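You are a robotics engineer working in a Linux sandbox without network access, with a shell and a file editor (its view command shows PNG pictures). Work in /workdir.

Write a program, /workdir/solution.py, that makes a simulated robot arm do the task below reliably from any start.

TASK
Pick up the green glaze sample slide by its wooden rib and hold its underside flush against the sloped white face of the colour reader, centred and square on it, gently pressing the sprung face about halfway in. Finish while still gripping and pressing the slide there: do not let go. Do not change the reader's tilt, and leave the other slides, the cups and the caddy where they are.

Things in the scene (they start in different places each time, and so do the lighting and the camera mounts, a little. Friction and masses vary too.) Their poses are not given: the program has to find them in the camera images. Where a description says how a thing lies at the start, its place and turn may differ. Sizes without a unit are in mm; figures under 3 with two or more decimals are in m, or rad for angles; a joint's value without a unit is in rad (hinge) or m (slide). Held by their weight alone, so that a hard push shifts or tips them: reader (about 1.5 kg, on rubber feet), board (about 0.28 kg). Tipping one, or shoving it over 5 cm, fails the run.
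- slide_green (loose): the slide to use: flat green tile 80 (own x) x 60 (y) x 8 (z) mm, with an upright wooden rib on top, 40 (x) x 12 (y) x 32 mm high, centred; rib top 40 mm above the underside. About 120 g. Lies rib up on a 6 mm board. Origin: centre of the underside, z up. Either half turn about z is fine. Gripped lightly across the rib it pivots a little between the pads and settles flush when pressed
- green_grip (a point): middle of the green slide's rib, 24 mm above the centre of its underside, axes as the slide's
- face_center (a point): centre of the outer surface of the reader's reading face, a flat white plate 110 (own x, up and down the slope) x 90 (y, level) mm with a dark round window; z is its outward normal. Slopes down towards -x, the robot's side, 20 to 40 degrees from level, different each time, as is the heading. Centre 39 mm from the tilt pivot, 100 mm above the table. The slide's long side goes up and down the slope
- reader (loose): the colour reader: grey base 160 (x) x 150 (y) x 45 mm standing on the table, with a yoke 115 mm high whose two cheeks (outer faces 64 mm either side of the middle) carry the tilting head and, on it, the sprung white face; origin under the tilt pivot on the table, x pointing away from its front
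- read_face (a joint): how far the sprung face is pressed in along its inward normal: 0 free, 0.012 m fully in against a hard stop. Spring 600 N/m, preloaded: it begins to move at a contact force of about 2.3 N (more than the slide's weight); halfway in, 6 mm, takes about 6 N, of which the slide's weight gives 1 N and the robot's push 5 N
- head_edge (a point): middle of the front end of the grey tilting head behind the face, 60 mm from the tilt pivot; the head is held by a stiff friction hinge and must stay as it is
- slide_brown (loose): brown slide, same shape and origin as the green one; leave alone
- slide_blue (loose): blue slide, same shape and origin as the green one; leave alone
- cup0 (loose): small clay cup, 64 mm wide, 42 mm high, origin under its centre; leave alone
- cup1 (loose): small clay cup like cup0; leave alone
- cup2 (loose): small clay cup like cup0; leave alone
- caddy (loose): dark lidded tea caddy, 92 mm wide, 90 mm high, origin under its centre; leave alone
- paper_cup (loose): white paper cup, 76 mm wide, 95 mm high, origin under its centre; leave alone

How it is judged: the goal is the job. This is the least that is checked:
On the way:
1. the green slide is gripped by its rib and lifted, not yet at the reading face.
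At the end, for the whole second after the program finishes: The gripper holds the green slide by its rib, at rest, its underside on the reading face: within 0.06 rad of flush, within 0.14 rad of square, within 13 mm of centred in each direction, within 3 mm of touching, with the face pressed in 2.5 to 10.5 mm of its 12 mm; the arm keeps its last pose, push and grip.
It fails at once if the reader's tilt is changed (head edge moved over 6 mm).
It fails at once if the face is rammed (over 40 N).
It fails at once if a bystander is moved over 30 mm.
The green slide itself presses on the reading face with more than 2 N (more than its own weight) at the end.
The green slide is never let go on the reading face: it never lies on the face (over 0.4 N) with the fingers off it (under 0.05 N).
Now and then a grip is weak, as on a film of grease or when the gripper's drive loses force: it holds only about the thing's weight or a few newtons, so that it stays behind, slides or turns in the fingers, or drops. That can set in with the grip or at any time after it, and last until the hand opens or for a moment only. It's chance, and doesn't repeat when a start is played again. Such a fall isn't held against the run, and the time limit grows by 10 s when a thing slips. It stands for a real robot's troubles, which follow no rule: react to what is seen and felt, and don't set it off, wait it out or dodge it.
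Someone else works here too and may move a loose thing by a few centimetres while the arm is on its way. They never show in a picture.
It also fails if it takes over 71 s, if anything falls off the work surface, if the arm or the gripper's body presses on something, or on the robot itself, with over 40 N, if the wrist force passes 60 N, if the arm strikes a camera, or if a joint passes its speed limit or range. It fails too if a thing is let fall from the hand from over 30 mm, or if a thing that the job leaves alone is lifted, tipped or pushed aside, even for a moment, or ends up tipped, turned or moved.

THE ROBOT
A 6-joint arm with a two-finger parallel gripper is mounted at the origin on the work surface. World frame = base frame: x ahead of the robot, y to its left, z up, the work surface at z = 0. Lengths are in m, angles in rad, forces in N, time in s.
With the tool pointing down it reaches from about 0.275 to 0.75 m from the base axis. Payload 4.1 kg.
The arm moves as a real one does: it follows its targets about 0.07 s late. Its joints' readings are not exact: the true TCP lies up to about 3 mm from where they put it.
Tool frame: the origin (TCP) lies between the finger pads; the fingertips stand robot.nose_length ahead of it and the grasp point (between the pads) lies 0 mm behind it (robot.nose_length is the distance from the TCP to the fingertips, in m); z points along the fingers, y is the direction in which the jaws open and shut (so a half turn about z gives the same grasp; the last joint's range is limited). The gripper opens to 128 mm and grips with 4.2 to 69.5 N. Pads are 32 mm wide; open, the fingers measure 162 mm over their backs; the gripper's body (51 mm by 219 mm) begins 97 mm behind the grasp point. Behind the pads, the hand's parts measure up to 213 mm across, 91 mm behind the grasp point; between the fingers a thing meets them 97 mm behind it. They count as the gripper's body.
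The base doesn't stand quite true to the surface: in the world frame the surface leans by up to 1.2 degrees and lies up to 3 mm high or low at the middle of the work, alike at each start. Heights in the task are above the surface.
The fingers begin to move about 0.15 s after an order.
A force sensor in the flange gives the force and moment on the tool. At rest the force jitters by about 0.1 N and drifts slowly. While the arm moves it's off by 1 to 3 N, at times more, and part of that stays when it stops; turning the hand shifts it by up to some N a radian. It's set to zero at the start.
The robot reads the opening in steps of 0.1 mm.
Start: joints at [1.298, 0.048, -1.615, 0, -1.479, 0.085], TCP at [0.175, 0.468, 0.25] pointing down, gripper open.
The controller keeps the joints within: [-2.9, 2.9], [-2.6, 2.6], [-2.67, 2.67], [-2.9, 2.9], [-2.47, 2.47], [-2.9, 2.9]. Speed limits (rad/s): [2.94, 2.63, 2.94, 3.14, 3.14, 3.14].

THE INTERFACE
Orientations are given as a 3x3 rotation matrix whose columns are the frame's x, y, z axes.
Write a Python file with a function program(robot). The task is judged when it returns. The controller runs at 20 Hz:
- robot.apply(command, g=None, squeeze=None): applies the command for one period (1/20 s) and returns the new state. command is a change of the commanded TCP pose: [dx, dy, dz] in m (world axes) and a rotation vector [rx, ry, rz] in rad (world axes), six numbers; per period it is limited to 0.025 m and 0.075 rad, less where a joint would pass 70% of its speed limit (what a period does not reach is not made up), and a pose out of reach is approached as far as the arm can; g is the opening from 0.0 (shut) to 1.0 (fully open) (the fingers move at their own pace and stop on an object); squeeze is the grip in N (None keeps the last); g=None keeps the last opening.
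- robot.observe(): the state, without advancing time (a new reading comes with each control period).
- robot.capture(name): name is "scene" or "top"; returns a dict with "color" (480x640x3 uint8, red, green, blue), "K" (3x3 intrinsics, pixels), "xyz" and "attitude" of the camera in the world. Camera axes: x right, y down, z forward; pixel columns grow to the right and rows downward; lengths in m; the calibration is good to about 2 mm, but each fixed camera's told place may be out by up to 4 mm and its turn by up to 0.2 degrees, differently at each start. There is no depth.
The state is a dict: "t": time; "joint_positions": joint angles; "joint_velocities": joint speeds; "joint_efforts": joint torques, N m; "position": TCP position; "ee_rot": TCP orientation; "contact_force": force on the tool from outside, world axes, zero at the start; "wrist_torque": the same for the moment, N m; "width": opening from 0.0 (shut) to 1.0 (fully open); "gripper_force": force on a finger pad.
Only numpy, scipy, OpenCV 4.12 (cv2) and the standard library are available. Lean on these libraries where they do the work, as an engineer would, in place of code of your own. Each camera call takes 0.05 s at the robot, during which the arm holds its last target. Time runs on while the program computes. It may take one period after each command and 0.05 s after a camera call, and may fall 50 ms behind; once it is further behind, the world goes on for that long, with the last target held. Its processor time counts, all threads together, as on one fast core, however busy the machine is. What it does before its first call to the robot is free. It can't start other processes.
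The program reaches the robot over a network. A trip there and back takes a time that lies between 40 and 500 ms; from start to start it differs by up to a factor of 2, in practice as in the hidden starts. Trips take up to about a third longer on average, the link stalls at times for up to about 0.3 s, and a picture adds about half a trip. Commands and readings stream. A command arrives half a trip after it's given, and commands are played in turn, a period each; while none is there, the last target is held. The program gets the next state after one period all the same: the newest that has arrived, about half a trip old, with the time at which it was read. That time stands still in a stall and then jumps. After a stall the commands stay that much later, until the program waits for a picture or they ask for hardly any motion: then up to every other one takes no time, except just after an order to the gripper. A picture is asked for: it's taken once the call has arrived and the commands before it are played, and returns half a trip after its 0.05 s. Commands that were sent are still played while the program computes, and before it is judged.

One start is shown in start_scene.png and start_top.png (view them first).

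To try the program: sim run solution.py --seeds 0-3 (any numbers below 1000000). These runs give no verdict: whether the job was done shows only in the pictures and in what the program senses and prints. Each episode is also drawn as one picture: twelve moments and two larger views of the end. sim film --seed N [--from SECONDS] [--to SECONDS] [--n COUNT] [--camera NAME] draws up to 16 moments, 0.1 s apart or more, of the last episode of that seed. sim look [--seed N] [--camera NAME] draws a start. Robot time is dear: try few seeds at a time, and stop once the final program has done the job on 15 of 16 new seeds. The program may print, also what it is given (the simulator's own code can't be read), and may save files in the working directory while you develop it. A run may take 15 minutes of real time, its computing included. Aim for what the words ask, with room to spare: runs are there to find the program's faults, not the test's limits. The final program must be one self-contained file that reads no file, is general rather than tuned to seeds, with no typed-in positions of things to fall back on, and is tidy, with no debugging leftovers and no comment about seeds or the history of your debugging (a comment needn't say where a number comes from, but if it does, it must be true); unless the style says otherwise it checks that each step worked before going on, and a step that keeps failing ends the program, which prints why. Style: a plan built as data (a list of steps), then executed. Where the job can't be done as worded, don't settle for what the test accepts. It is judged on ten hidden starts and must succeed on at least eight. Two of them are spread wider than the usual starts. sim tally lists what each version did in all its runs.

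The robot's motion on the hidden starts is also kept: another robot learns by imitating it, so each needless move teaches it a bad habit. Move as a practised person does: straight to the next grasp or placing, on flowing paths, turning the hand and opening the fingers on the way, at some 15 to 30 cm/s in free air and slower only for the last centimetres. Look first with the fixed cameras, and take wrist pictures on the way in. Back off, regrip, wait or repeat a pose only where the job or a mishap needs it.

View /workdir/start_scene.png

View /workdir/start_top.png

```bash
cd /workdir; ls -la; sim --help; sim run --help; sim look --help; sim film --help; nproc; python3 -V
```

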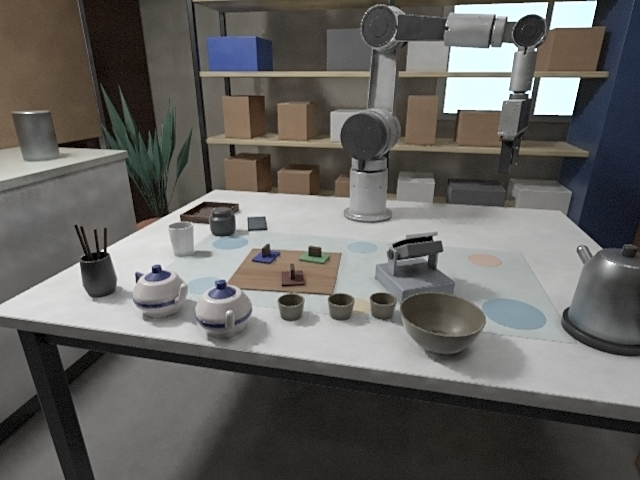

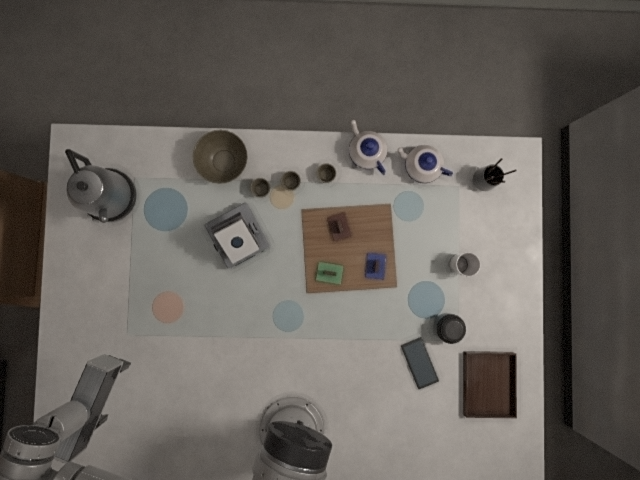

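```text
total 784
drwxr-xr-x  3 agent agent   4096 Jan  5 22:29 .
drwxr-xr-x 23 root  root    4096 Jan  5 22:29 ..
drwxr-xr-x  2 agent agent   4096 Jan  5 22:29 pics
-rw-r--r--  1 agent agent 413153 Jan  1  1970 start_scene.png
-rw-r--r--  1 agent agent 375786 Jan  1  1970 start_top.png
usage: sim [-h] {run,look,film,tally} ...

positional arguments:
  {run,look,film,tally}

options:
  -h, --help            show this help message and exit
usage: sim run [-h] [--seeds SEEDS] [--film] program

positional arguments:
  program

options:
  -h, --help     show this help message and exit
  --seeds SEEDS
  --film
usage: sim look [-h] [--seed SEED] [--camera CAMERA]

options:
  -h, --help       show this help message and exit
  --seed SEED
  --camera CAMERA
usage: sim film [-h] [--seed SEED] [--from START] [--to STOP] [--n N]
                [--camera CAMERA]

options:
  -h, --help       show this help message and exit
  --seed SEED
  --from START
  --to STOP
  --n N
  --camera CAMERA
4
Python 3.13.15
```

```bash
cd /workdir; mkdir -p data; cat > grab.py <<'E'
import pickle, time, os, numpy as np
def program(robot):
    s=robot.observe(); out={'s':s,'top':[],'scene':[]}
    for i in range(2):
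        for c in('top','scene'):
            out[c].append(robot.capture(c)); print(c,robot.observe()['t'])
    n='data/%d.pkl'%int(abs(out['top'][0]['xyz'][0])*1e7)
    pickle.dump(out,open(n,'wb'))
    print(n,robot.nose_length,[a for a in dir(robot) if a[0]!='_'])
    np.set_printoptions(precision=4,suppress=True)
    print(s)
    for c in('top','scene'): print({k:v for k,v in out[c][0].items() if k!='color'})
E
time sim run grab.py --seeds 0-3; sim look --seed 5; ls pics data
```

```text
seed 0: ran (2.49 s)
  peaks (forces smoothed over 0.04 s; joint_speed as a share of its limit): {'wrist_N': 0.03, 'joint_speed': 0.0}
  printed:
    top 0.2167
    scene 0.5083
    top 0.8083
    scene 1.1167
    data/5117927.pkl 0.011 ['Unreachable', 'apply', 'capture', 'nose_length', 'observe']
    {'t': 0.0, 'joint_positions': array([ 1.2979,  0.0482, -1.6156,  0.0001, -1.4789,  0.0849]), 'joint_velocities': array([ 0.0008, -0.0004, -0.0017, -0.0001, -0.0009, -0.0002]), 'joint_efforts': array([  0.1867, -36.3353,  30.3572,  -1.3682,   0.0883,   0.0105]), 'position': array([0.175 , 0.4678, 0.249 ]), 'ee_rot': array([[ 0.3502,  0.9367, -0.0004],
           [ 0.9367, -0.3502, -0.0011],
           [-0.0012,  0.    , -1.    ]]), 'contact_force': array([0., 0., 0.]), 'wrist_torque': array([-0.0001, -0.0009,  0.0006]), 'gripper_force': 0.0, 'width': 0.9997354085603113}
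    {'K': array([[497.5682,   0.    , 320.4965],
           [  0.    , 497.5682, 231.6731],
           [  0.    ,   0.    ,   1.    ]]), 'xyz': array([ 0.5118, -0.0386,  1.5934]), 'attitude': array([[-0.006 , -0.9977,  0.0674],
           [-0.9998,  0.0048, -0.017 ],
           [ 0.0166, -0.0675, -0.9976]])}
    {'K': array([[403.8262,   0.    , 322.2627],
           [  0.    , 403.8262, 240.0213],
           [  0.    ,   0.    ,   1.    ]]), 'xyz': array([1.5536, 0.1653, 0.5393]), 'attitude': array([[-0.2155,  0.4073, -0.8875],
           [ 0.9765,  0.0809, -0.1999],
           [-0.0096, -0.9097, -0.4152]])}
seed 1: ran (2.54 s)
  peaks (forces smoothed over 0.04 s; joint_speed as a share of its limit): {'wrist_N': 0.03, 'joint_speed': 0.0}
  printed:
    top 0.225
    scene 0.5333
    top 0.8417
    scene 1.1583
    data/4966550.pkl 0.011 ['Unreachable', 'apply', 'capture', 'nose_length', 'observe']
    {'t': 0.0, 'joint_positions': array([ 1.2979,  0.0482, -1.6156,  0.0001, -1.4789,  0.0849]), 'joint_velocities': array([-0.0002,  0.0003, -0.0015,  0.0004,  0.0019,  0.001 ]), 'joint_efforts': array([  0.1924, -36.3698,  30.3702,  -1.3643,   0.1174,   0.0245]), 'position': array([0.175 , 0.4678, 0.249 ]), 'ee_rot': array([[ 0.3502,  0.9367, -0.0004],
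           [ 0.9367, -0.3502, -0.0011],
           [-0.0012,  0.    , -1.    ]]), 'contact_force': array([0., 0., 0.]), 'wrist_torque': array([0.0107, 0.0071, 0.004 ]), 'gripper_force': 0.0, 'width': 0.9997354085603113}
    {'K': array([[497.5682,   0.    , 320.4965],
           [  0.    , 497.5682, 231.6731],
           [  0.    ,   0.    ,   1.    ]]), 'xyz': array([ 0.4967, -0.0284,  1.6158]), 'attitude': array([[-0.0203, -0.997 ,  0.0746],
           [-0.9997,  0.0192, -0.0148],
           [ 0.0133, -0.0749, -0.9971]])}
    {'K': array([[403.8262,   0.    , 322.2627],
           [  0.    , 403.8262, 240.0213],
           [  0.    ,   0.    ,   1.    ]]), 'xyz': array([1.5556, 0.1427, 0.5032]), 'attitude': array([[-0.1849,  0.3868, -0.9034],
           [ 0.9827,  0.0654, -0.1731],
           [-0.0079, -0.9198, -0.3922]])}
seed 2: ran (3.15 s)
  peaks (forces smoothed over 0.04 s; joint_speed as a share of its limit): {'wrist_N': 0.03, 'joint_speed': 0.0}
  printed:
    top 0.3167
    scene 0.7917
    top 1.2333
    scene 1.7
    data/5063173.pkl 0.011 ['Unreachable', 'apply', 'capture', 'nose_length', 'observe']
    {'t': 0.0, 'joint_positions': array([ 1.2979,  0.0482, -1.6156,  0.0001, -1.479 ,  0.0849]), 'joint_velocities': array([-0.0004, -0.0006,  0.0007,  0.001 ,  0.0012, -0.0013]), 'joint_efforts': array([  0.1868, -36.393 ,  30.3562,  -1.3687,   0.0907,  -0.019 ]), 'position': array([0.175 , 0.4678, 0.249 ]), 'ee_rot': array([[ 0.3502,  0.9367, -0.0004],
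           [ 0.9367, -0.3502, -0.0011],
           [-0.0012,  0.    , -1.    ]]), 'contact_force': array([0., 0., 0.]), 'wrist_torque': array([-0.0002,  0.0016,  0.0012]), 'gripper_force': 0.0, 'width': 0.9997354085603113}
    {'K': array([[497.5682,   0.    , 320.4965],
           [  0.    , 497.5682, 231.6731],
           [  0.    ,   0.    ,   1.    ]]), 'xyz': array([ 0.5063, -0.0105,  1.6186]), 'attitude': array([[ 0.0148, -0.9973,  0.0714],
           [-0.9993, -0.0173, -0.0344],
           [ 0.0356, -0.0708, -0.9969]])}
    {'K': array([[403.8262,   0.    , 322.2627],
           [  0.    , 403.8262, 240.0213],
           [  0.    ,   0.    ,   1.    ]]), 'xyz': array([1.5736, 0.1696, 0.527 ]), 'attitude': array([[-0.2212,  0.404 , -0.8876],
           [ 0.9744,  0.055 , -0.2178],
           [-0.0392, -0.9131, -0.4059]])}
seed 3: ran (2.94 s)
  peaks (forces smoothed over 0.04 s; joint_speed as a share of its limit): {'wrist_N': 0.03, 'joint_speed': 0.0}
  printed:
    top 0.2917
    scene 0.7
    top 1.1167
    scene 1.5167
    data/5195728.pkl 0.011 ['Unreachable', 'apply', 'capture', 'nose_length', 'observe']
    {'t': 0.0, 'joint_positions': array([ 1.2979,  0.0482, -1.6156,  0.0001, -1.4789,  0.0849]), 'joint_velocities': array([-0.0006,  0.0008, -0.    ,  0.0013,  0.    , -0.001 ]), 'joint_efforts': array([  0.1647, -36.432 ,  30.3502,  -1.3392,   0.1031,  -0.0038]), 'position': array([0.175 , 0.4678, 0.249 ]), 'ee_rot': array([[ 0.3502,  0.9367, -0.0004],
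           [ 0.9367, -0.3502, -0.0011],
           [-0.0012,  0.    , -1.    ]]), 'contact_force': array([0., 0., 0.]), 'wrist_torque': array([-0.0084,  0.0013,  0.0064]), 'gripper_force': 0.0, 'width': 0.9997354085603113}
    {'K': array([[497.5682,   0.    , 320.4965],
           [  0.    , 497.5682, 231.6731],
           [  0.    ,   0.    ,   1.    ]]), 'xyz': array([ 0.5196, -0.0274,  1.6203]), 'attitude': array([[ 0.0233, -0.9986,  0.0483],
           [-0.9997, -0.0237, -0.0072],
           [ 0.0083, -0.0481, -0.9988]])}
    {'K': array([[403.8262,   0.    , 322.2627],
           [  0.    , 403.8262, 240.0213],
           [  0.    ,   0.    ,   1.    ]]), 'xyz': array([1.5721, 0.1538, 0.5284]), 'attitude': array([[-0.2106,  0.4046, -0.8899],
           [ 0.9773,  0.066 , -0.2012],
           [-0.0226, -0.9121, -0.4094]])}
4 run
picture: /workdir/pics/look_1.png
data:
4966550.pkl
5063173.pkl
5117927.pkl
5195728.pkl

pics:
look_1.png

real	0m4.767s
user	0m0.025s
sys	0m0.011s
```

```bash
cd /workdir; cd data; mv 5117927.pkl s0.pkl; mv 4966550.pkl s1.pkl; mv 5063173.pkl s2.pkl; mv 5195728.pkl s3.pkl; cd ..
cat > grab.py <<'E'
import pickle
def program(robot):
    out={c:[robot.capture(c)] for c in('top','scene')}
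    n='data/x%d.pkl'%int(abs(out['top'][0]['xyz'][0])*1e8)
    pickle.dump(out,open(n,'wb')); print(n)
E
sim run grab.py --seeds 4-23 > g.log; python3 - <<'E'
import re,os
t=open('g.log').read()
for s,f in re.findall(r'seed (\d+):.*?(data/x\d+.pkl)',t,re.S): os.rename(f,f'data/s{s}.pkl')
E
grep ran g.log | tr '\n' ' '
cat > zoom.py <<'E'
import pickle,cv2,numpy as np
rows=[]
for s in range(4):
    d=pickle.load(open(f'data/s{s}.pkl','rb'))
    a=d['top'][0]['color'][170:330,170:450]; b=d['scene'][0]['color'][190:350,200:480]
    rows.append(cv2.resize(np.hstack([a,b]),None,fx=3,fy=3,interpolation=cv2.INTER_CUBIC))
cv2.imwrite('z.png',np.vstack(rows)[...,::-1])
for c,sl in(('top',np.s_[120:380,130:510]),('scene',np.s_[140:400,130:510])):
    ims=[pickle.load(open(f'data/s{s}.pkl','rb'))[c][0]['color'][sl] for s in range(24)]
    cv2.imwrite(f'all_{c}.png',np.vstack([np.hstack(ims[i:i+4]) for i in range(0,24,4)])[...,::-1])
E
python3 zoom.py
```

View /workdir/z.png

View /workdir/all_top.png

View /workdir/all_scene.png

```text
seed 4: ran (2.24 s) seed 5: ran (1.92 s) seed 6: ran (1.91 s) seed 7: ran (2.1 s) seed 8: ran (2.23 s) seed 9: ran (2.08 s) seed 10: ran (2.03 s) seed 11: ran (1.97 s) seed 12: ran (2.0 s) seed 13: ran (2.15 s) seed 14: ran (2.25 s) seed 15: ran (1.97 s) seed 16: ran (2.3 s) seed 17: ran (2.18 s) seed 18: ran (2.3 s) seed 19: ran (2.28 s) seed 20: ran (2.21 s) seed 21: ran (1.9 s) seed 22: ran (2.03 s) seed 23: ran (2.21 s)
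```

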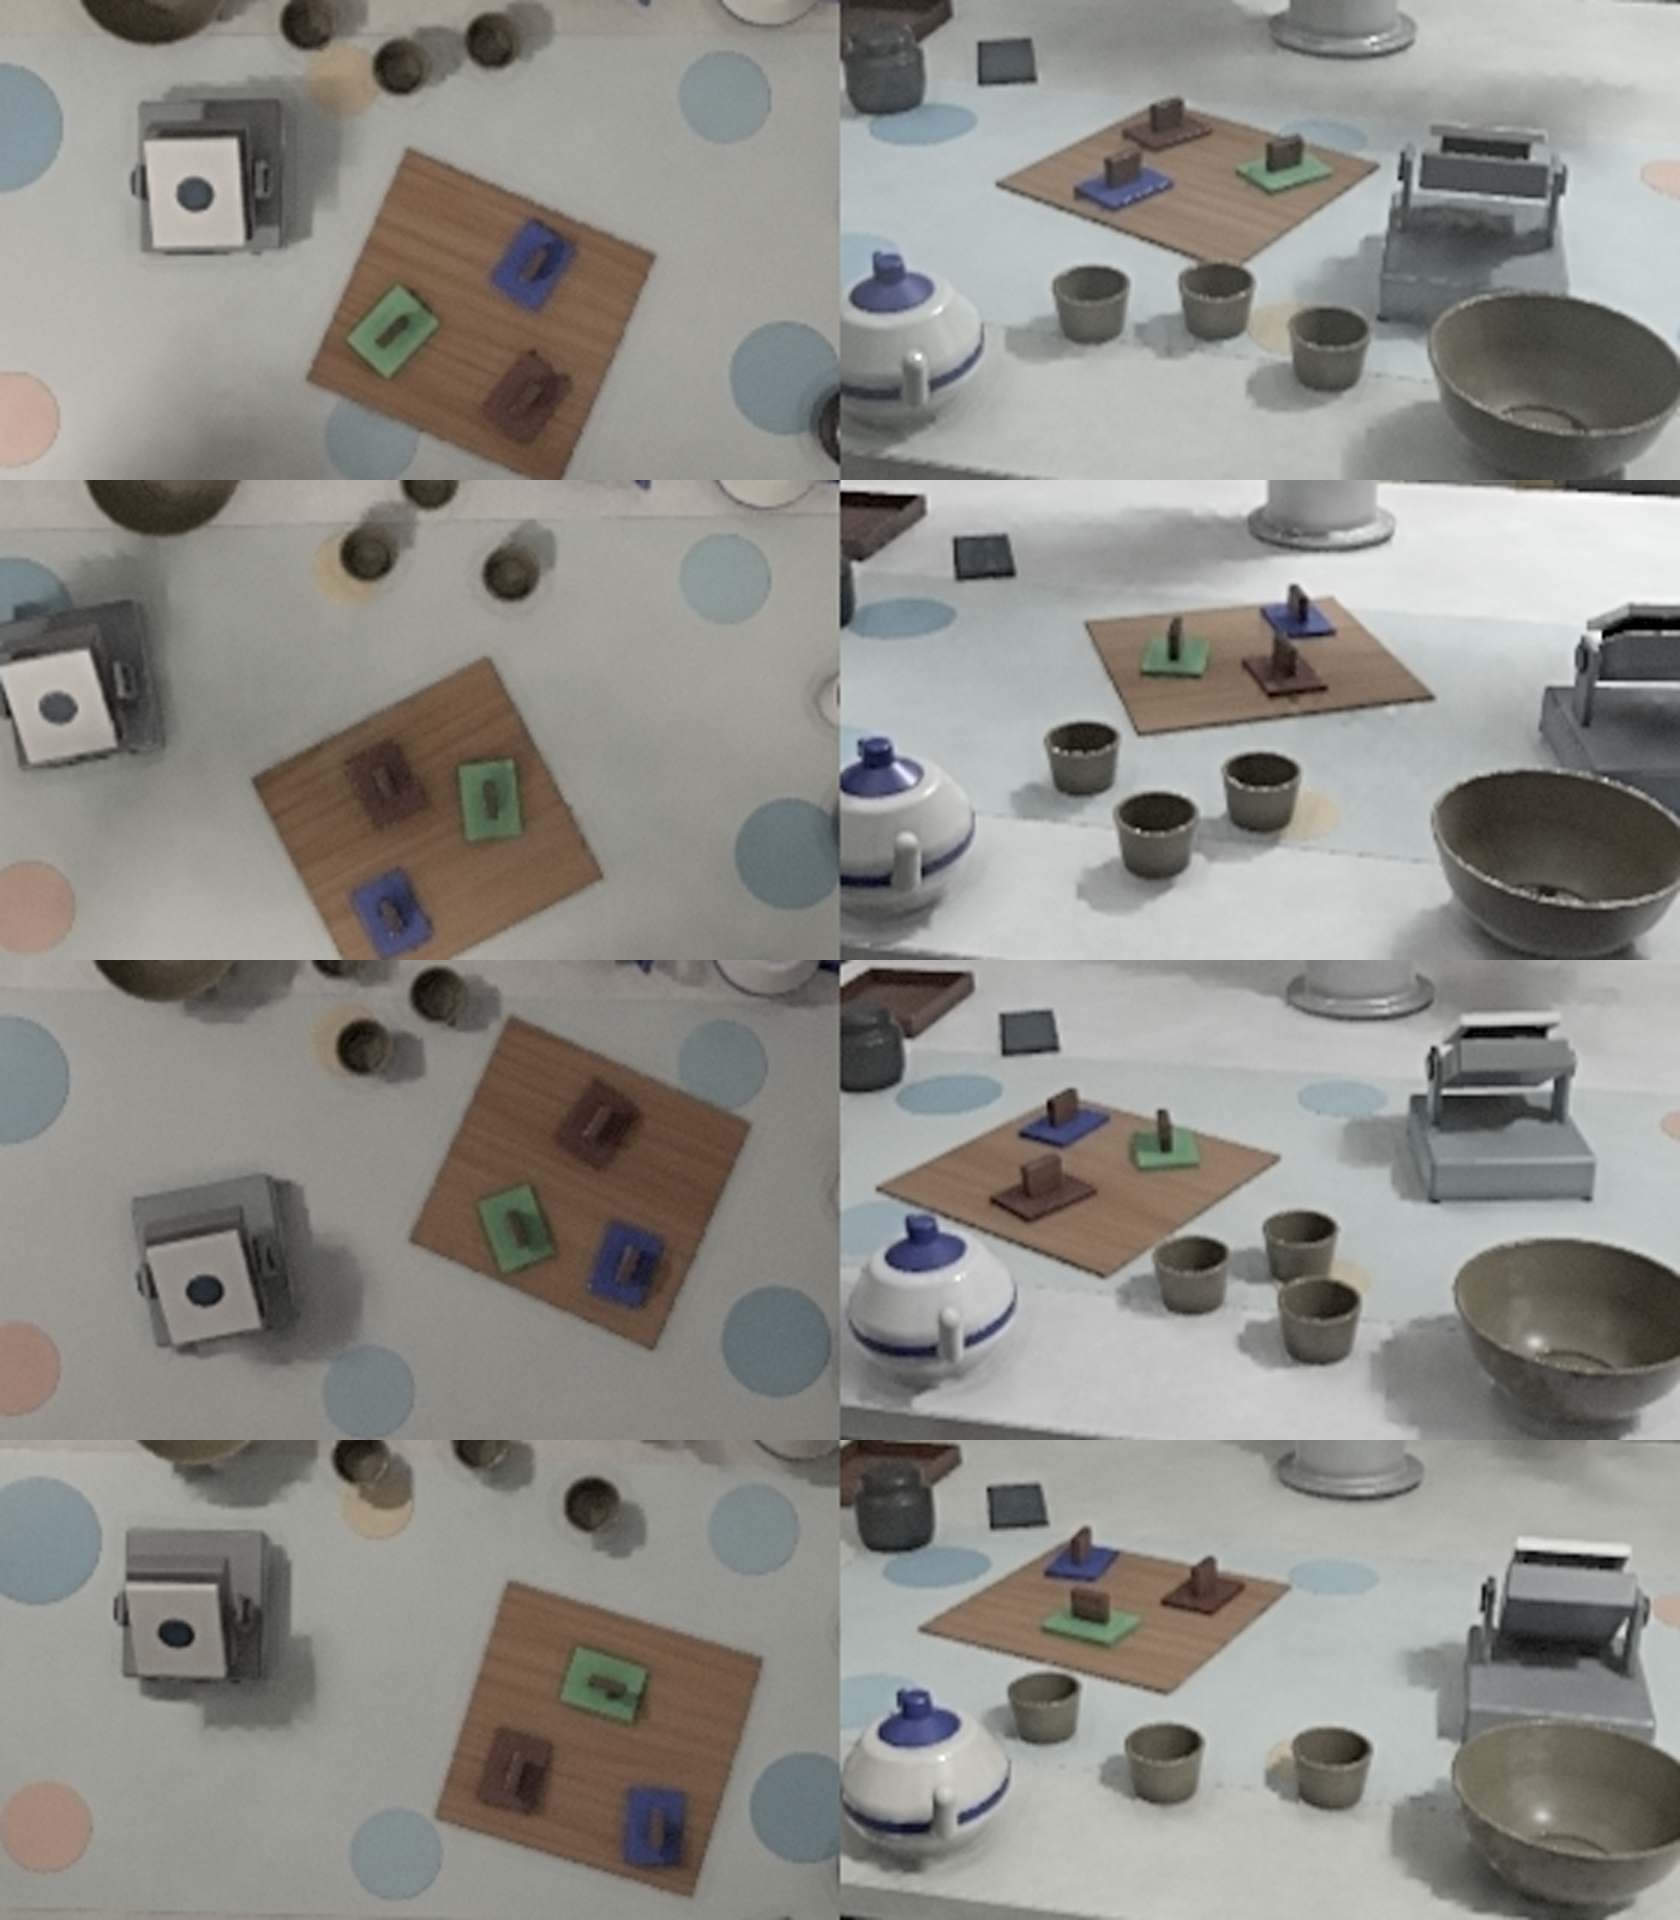

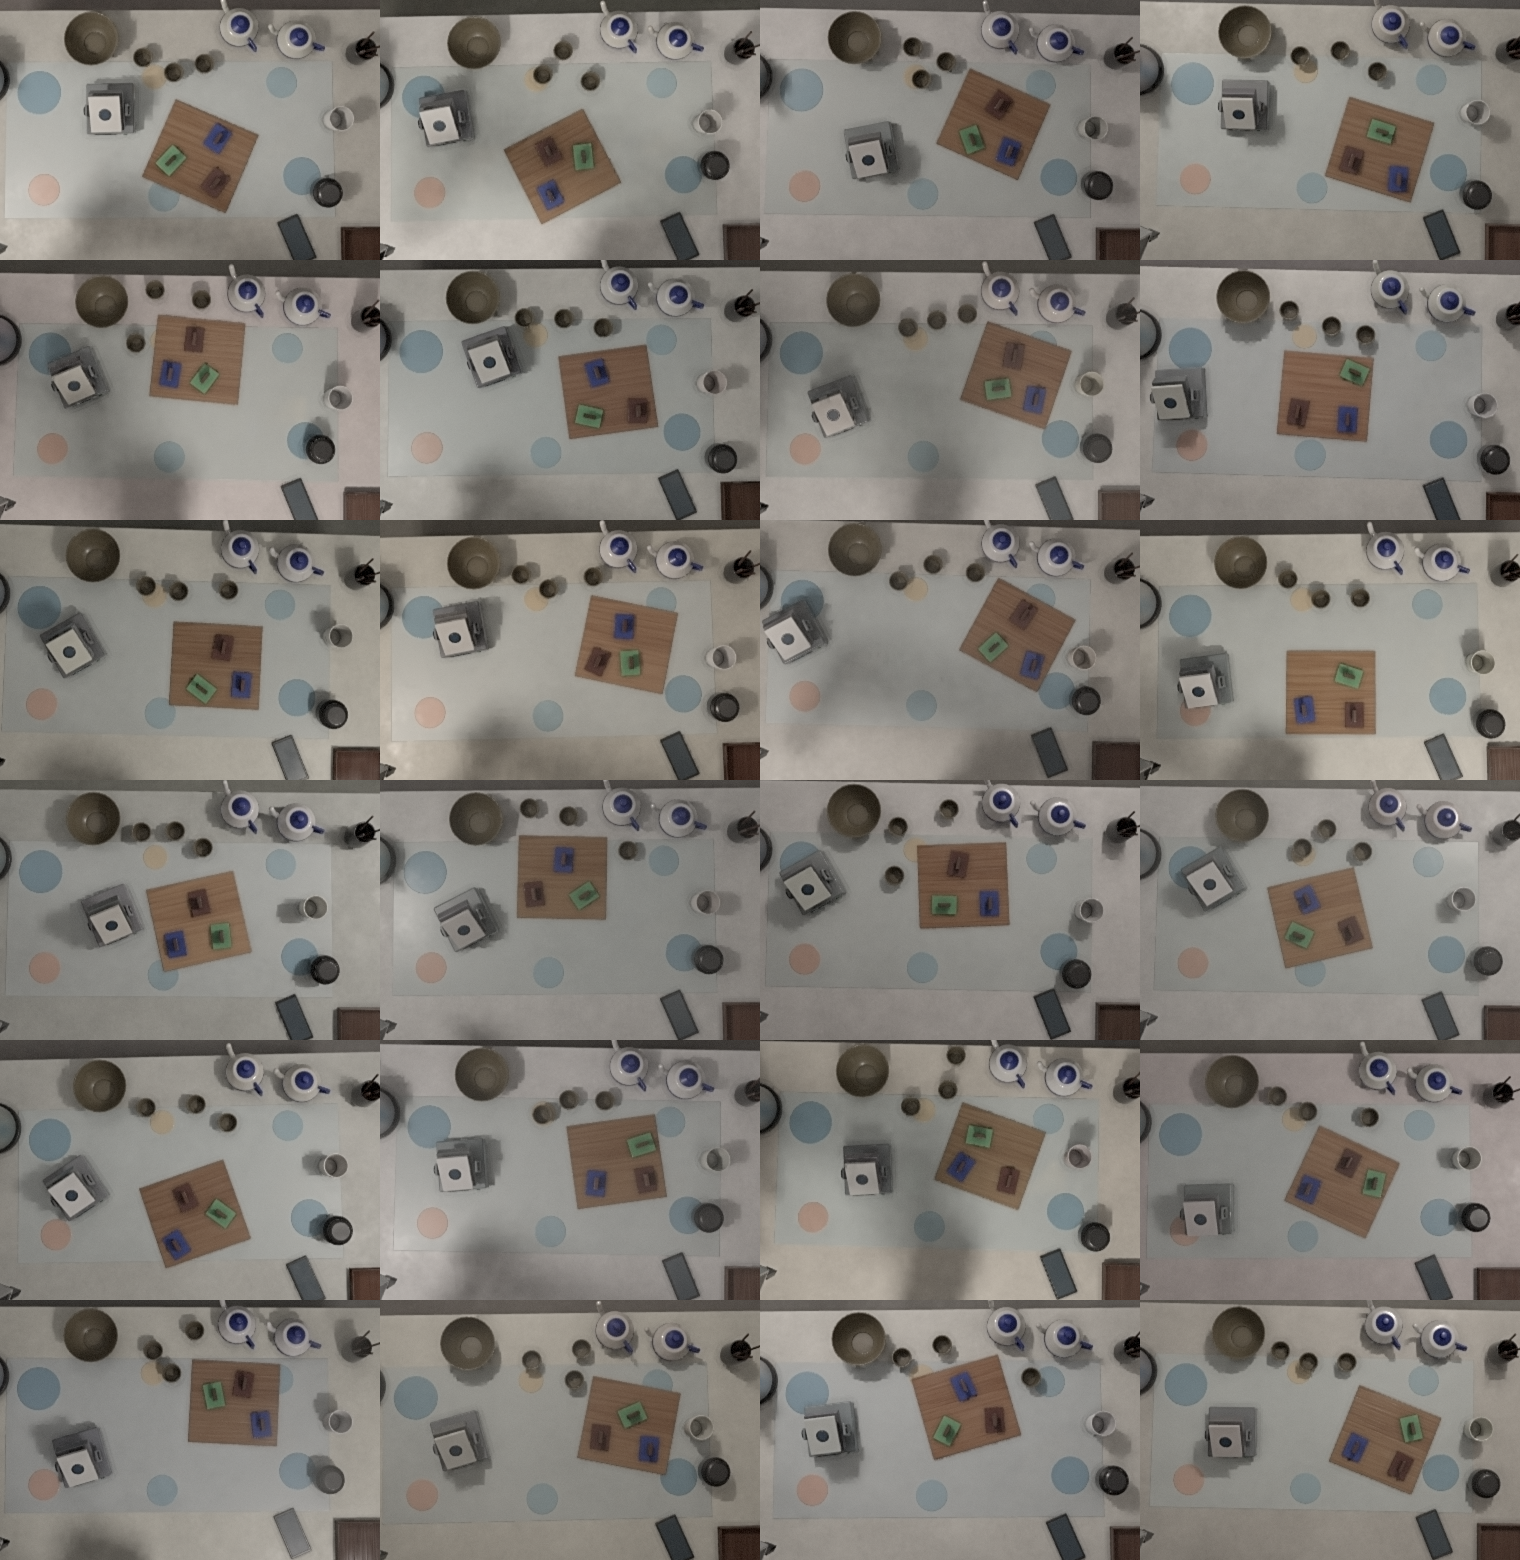

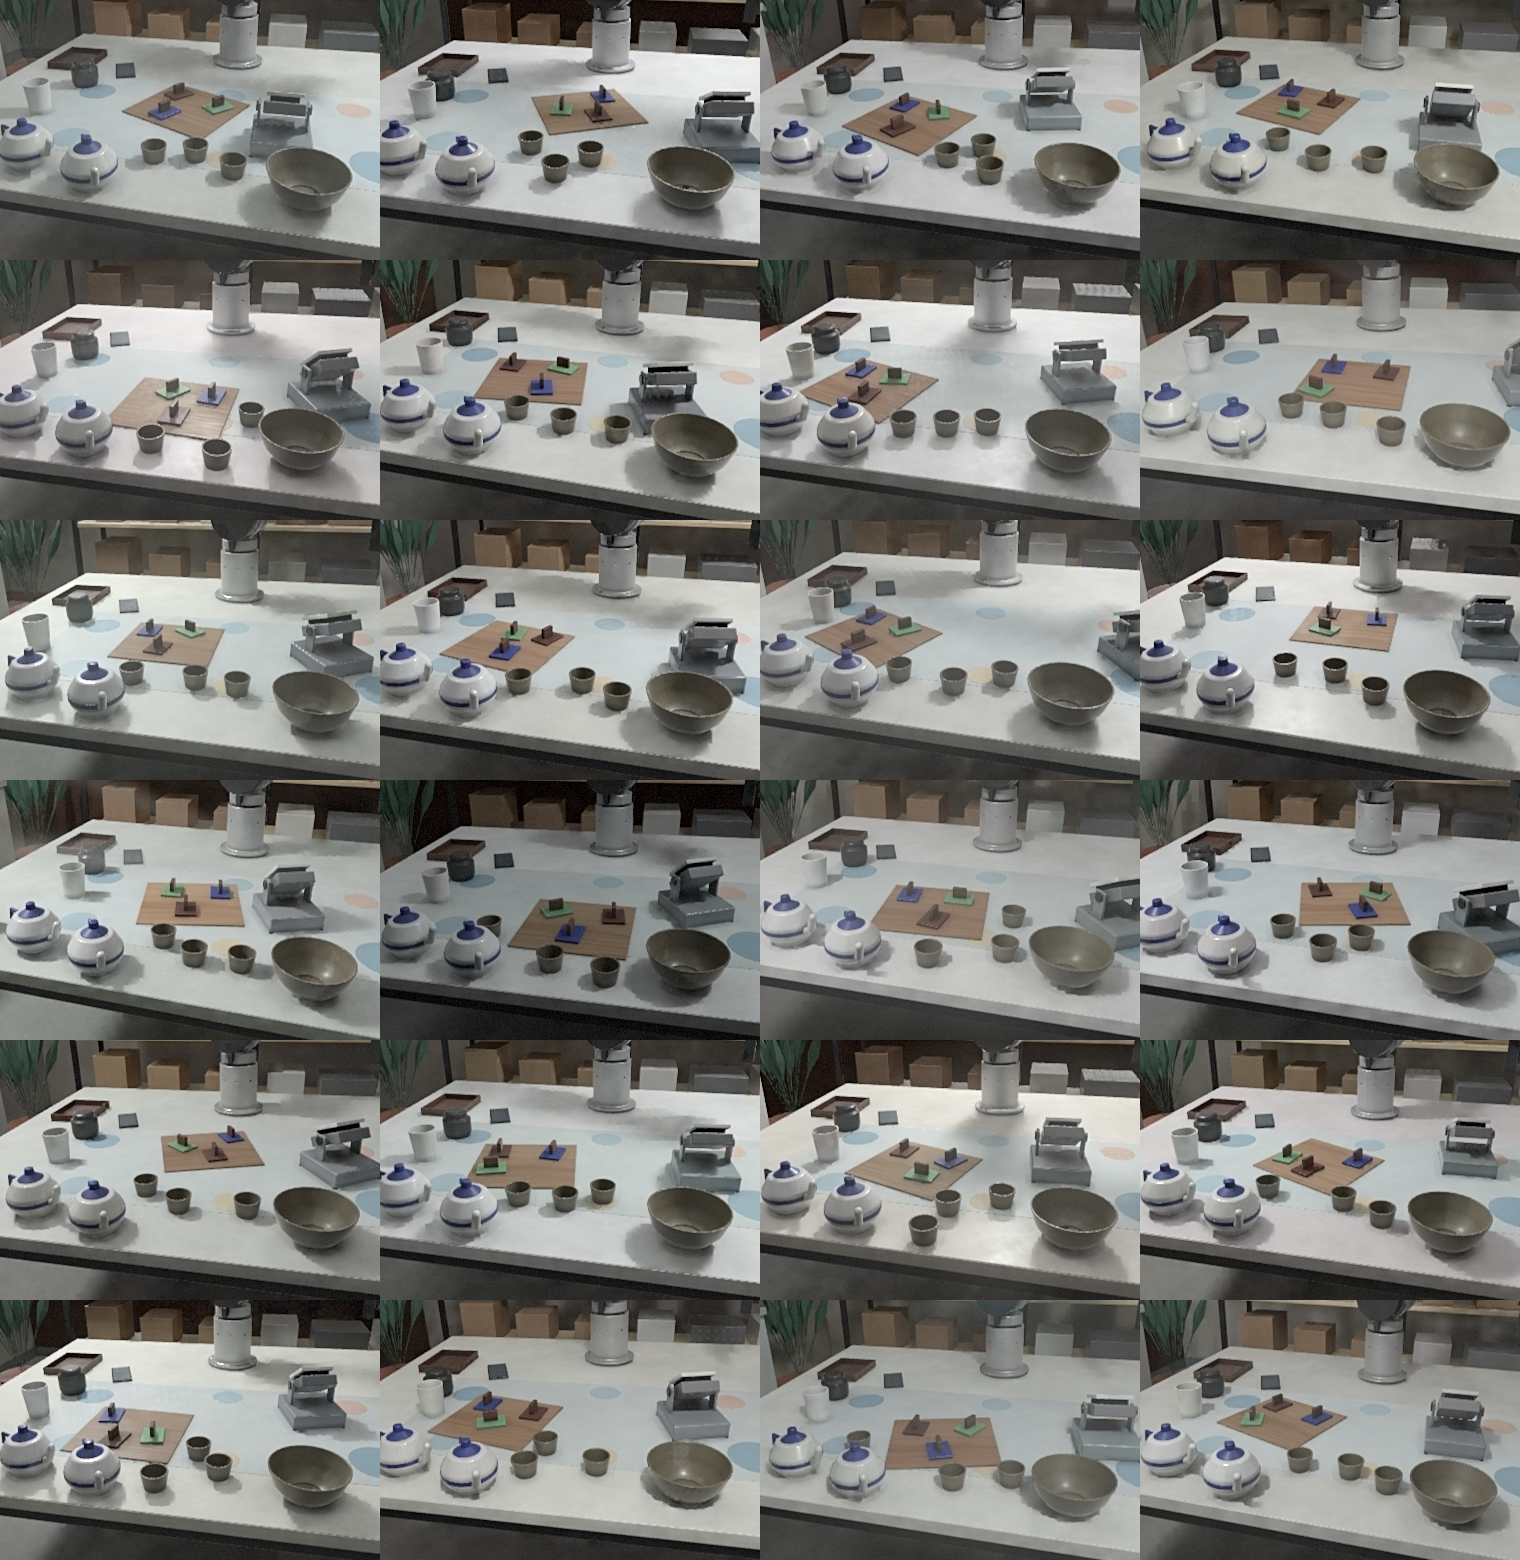

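```bash
cd /workdir; cat > common.py <<'E'
import pickle,cv2,numpy as np
def load(s):
    d=pickle.load(open(f'data/s{s}.pkl','rb')); return d['top'][0],d['scene'][0]
def project(c,P):
    q=(np.asarray(P)-c['xyz'])@c['attitude']; q=q@c['K'].T; return q[...,:2]/q[...,2:]
def back(c,uv,z):
    uv=np.asarray(uv,float); d=np.concatenate([uv,np.ones(uv.shape[:-1]+(1,))],-1)@np.linalg.inv(c['K']).T@c['attitude'].T
    return c['xyz']+d*((z-c['xyz'][2])/d[...,2:])
def window(top):
    g=np.log(cv2.cvtColor(top['color'],cv2.COLOR_RGB2GRAY).astype(np.float32)+10)
    g=cv2.GaussianBlur(g,(0,0),.8)
    y,x=np.mgrid[-12:13,-12:13]; r=np.hypot(x,y)
    sc=cv2.erode(g,((r>8.5)&(r<11.5)).astype(np.uint8))-cv2.dilate(g,(r<3.5).astype(np.uint8))
    v,u=np.unravel_index(sc.argmax(),sc.shape); m=sc.max(); sc[v-8:v+8,u-8:u+8]=0
    return (u,v),m,sc.max()
E
cat > zoom.py <<'E'
from common import *
T=[];S=[]
for s in range(24):
    t,c=load(s); uv,m,m2=window(t); P=back(t,uv,.134); print(s,uv,round(m,2),round(m2,2),P.round(3))
    for cam,L in((t,T),(c,S)):
        u,v=project(cam,P+[.02,0,-.05]).astype(int)
        im=cam['color'][v-45:v+45,u-50:u+50]; im=np.clip(im*(230/np.percentile(im,99)),0,255).astype(np.uint8)
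        L.append(cv2.resize(im,None,fx=5,fy=5,interpolation=cv2.INTER_CUBIC))
ids=[0,2,3,4,6,8,15,16]
cv2.imwrite('z.png',np.vstack([np.hstack([T[a],S[a],T[b],S[b]]) for a,b in zip(ids[::2],ids[1::2])])[...,::-1])
E
python3 zoom.py
```

View /workdir/z.png

```text
0 (np.int64(234), np.int64(234)) 0.74 0.47 [0.605 0.19  0.134]
1 (np.int64(189), np.int64(246)) 0.63 0.29 [0.572 0.341 0.134]
2 (np.int64(239), np.int64(280)) 0.95 0.37 [0.465 0.177 0.134]
3 (np.int64(228), np.int64(234)) 0.99 0.54 [0.578 0.238 0.134]
4 (np.int64(203), np.int64(246)) 0.6 0.27 [0.565 0.304 0.134]
5 (np.int64(239), np.int64(222)) 0.88 0.38 [0.631 0.181 0.134]
6 (np.int64(203), np.int64(275)) 0.42 0.31 [0.482 0.277 0.134]
7 (np.int64(159), np.int64(263)) 0.93 0.39 [0.499 0.43  0.134]
8 (np.int64(199), np.int64(251)) 0.76 0.49 [0.541 0.288 0.134]
9 (np.int64(205), np.int64(238)) 0.91 0.42 [0.605 0.287 0.134]
10 (np.int64(158), np.int64(238)) 0.6 0.21 [0.556 0.417 0.134]
11 (np.int64(187), np.int64(292)) 0.87 0.41 [0.43  0.355 0.134]
12 (np.int64(241), np.int64(265)) 0.98 0.41 [0.51  0.174 0.134]
13 (np.int64(214), np.int64(270)) 0.69 0.42 [0.496 0.265 0.134]
14 (np.int64(177), np.int64(230)) 0.93 0.4 [0.583 0.363 0.134]
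15 (np.int64(199), np.int64(224)) 0.75 0.3 [0.613 0.325 0.134]
16 (np.int64(201), np.int64(276)) 0.89 0.28 [0.494 0.311 0.134]
17 (np.int64(204), np.int64(254)) 0.73 0.27 [0.524 0.307 0.134]
18 (np.int64(231), np.int64(259)) 0.73 0.41 [0.5   0.223 0.134]
19 (np.int64(190), np.int64(299)) 0.68 0.27 [0.417 0.32  0.134]
20 (np.int64(207), np.int64(289)) 0.9 0.34 [0.427 0.263 0.134]
21 (np.int64(205), np.int64(270)) 0.66 0.26 [0.515 0.274 0.134]
22 (np.int64(192), np.int64(256)) 0.81 0.45 [0.537 0.332 0.134]
23 (np.int64(215), np.int64(262)) 0.95 0.37 [0.497 0.256 0.134]
```

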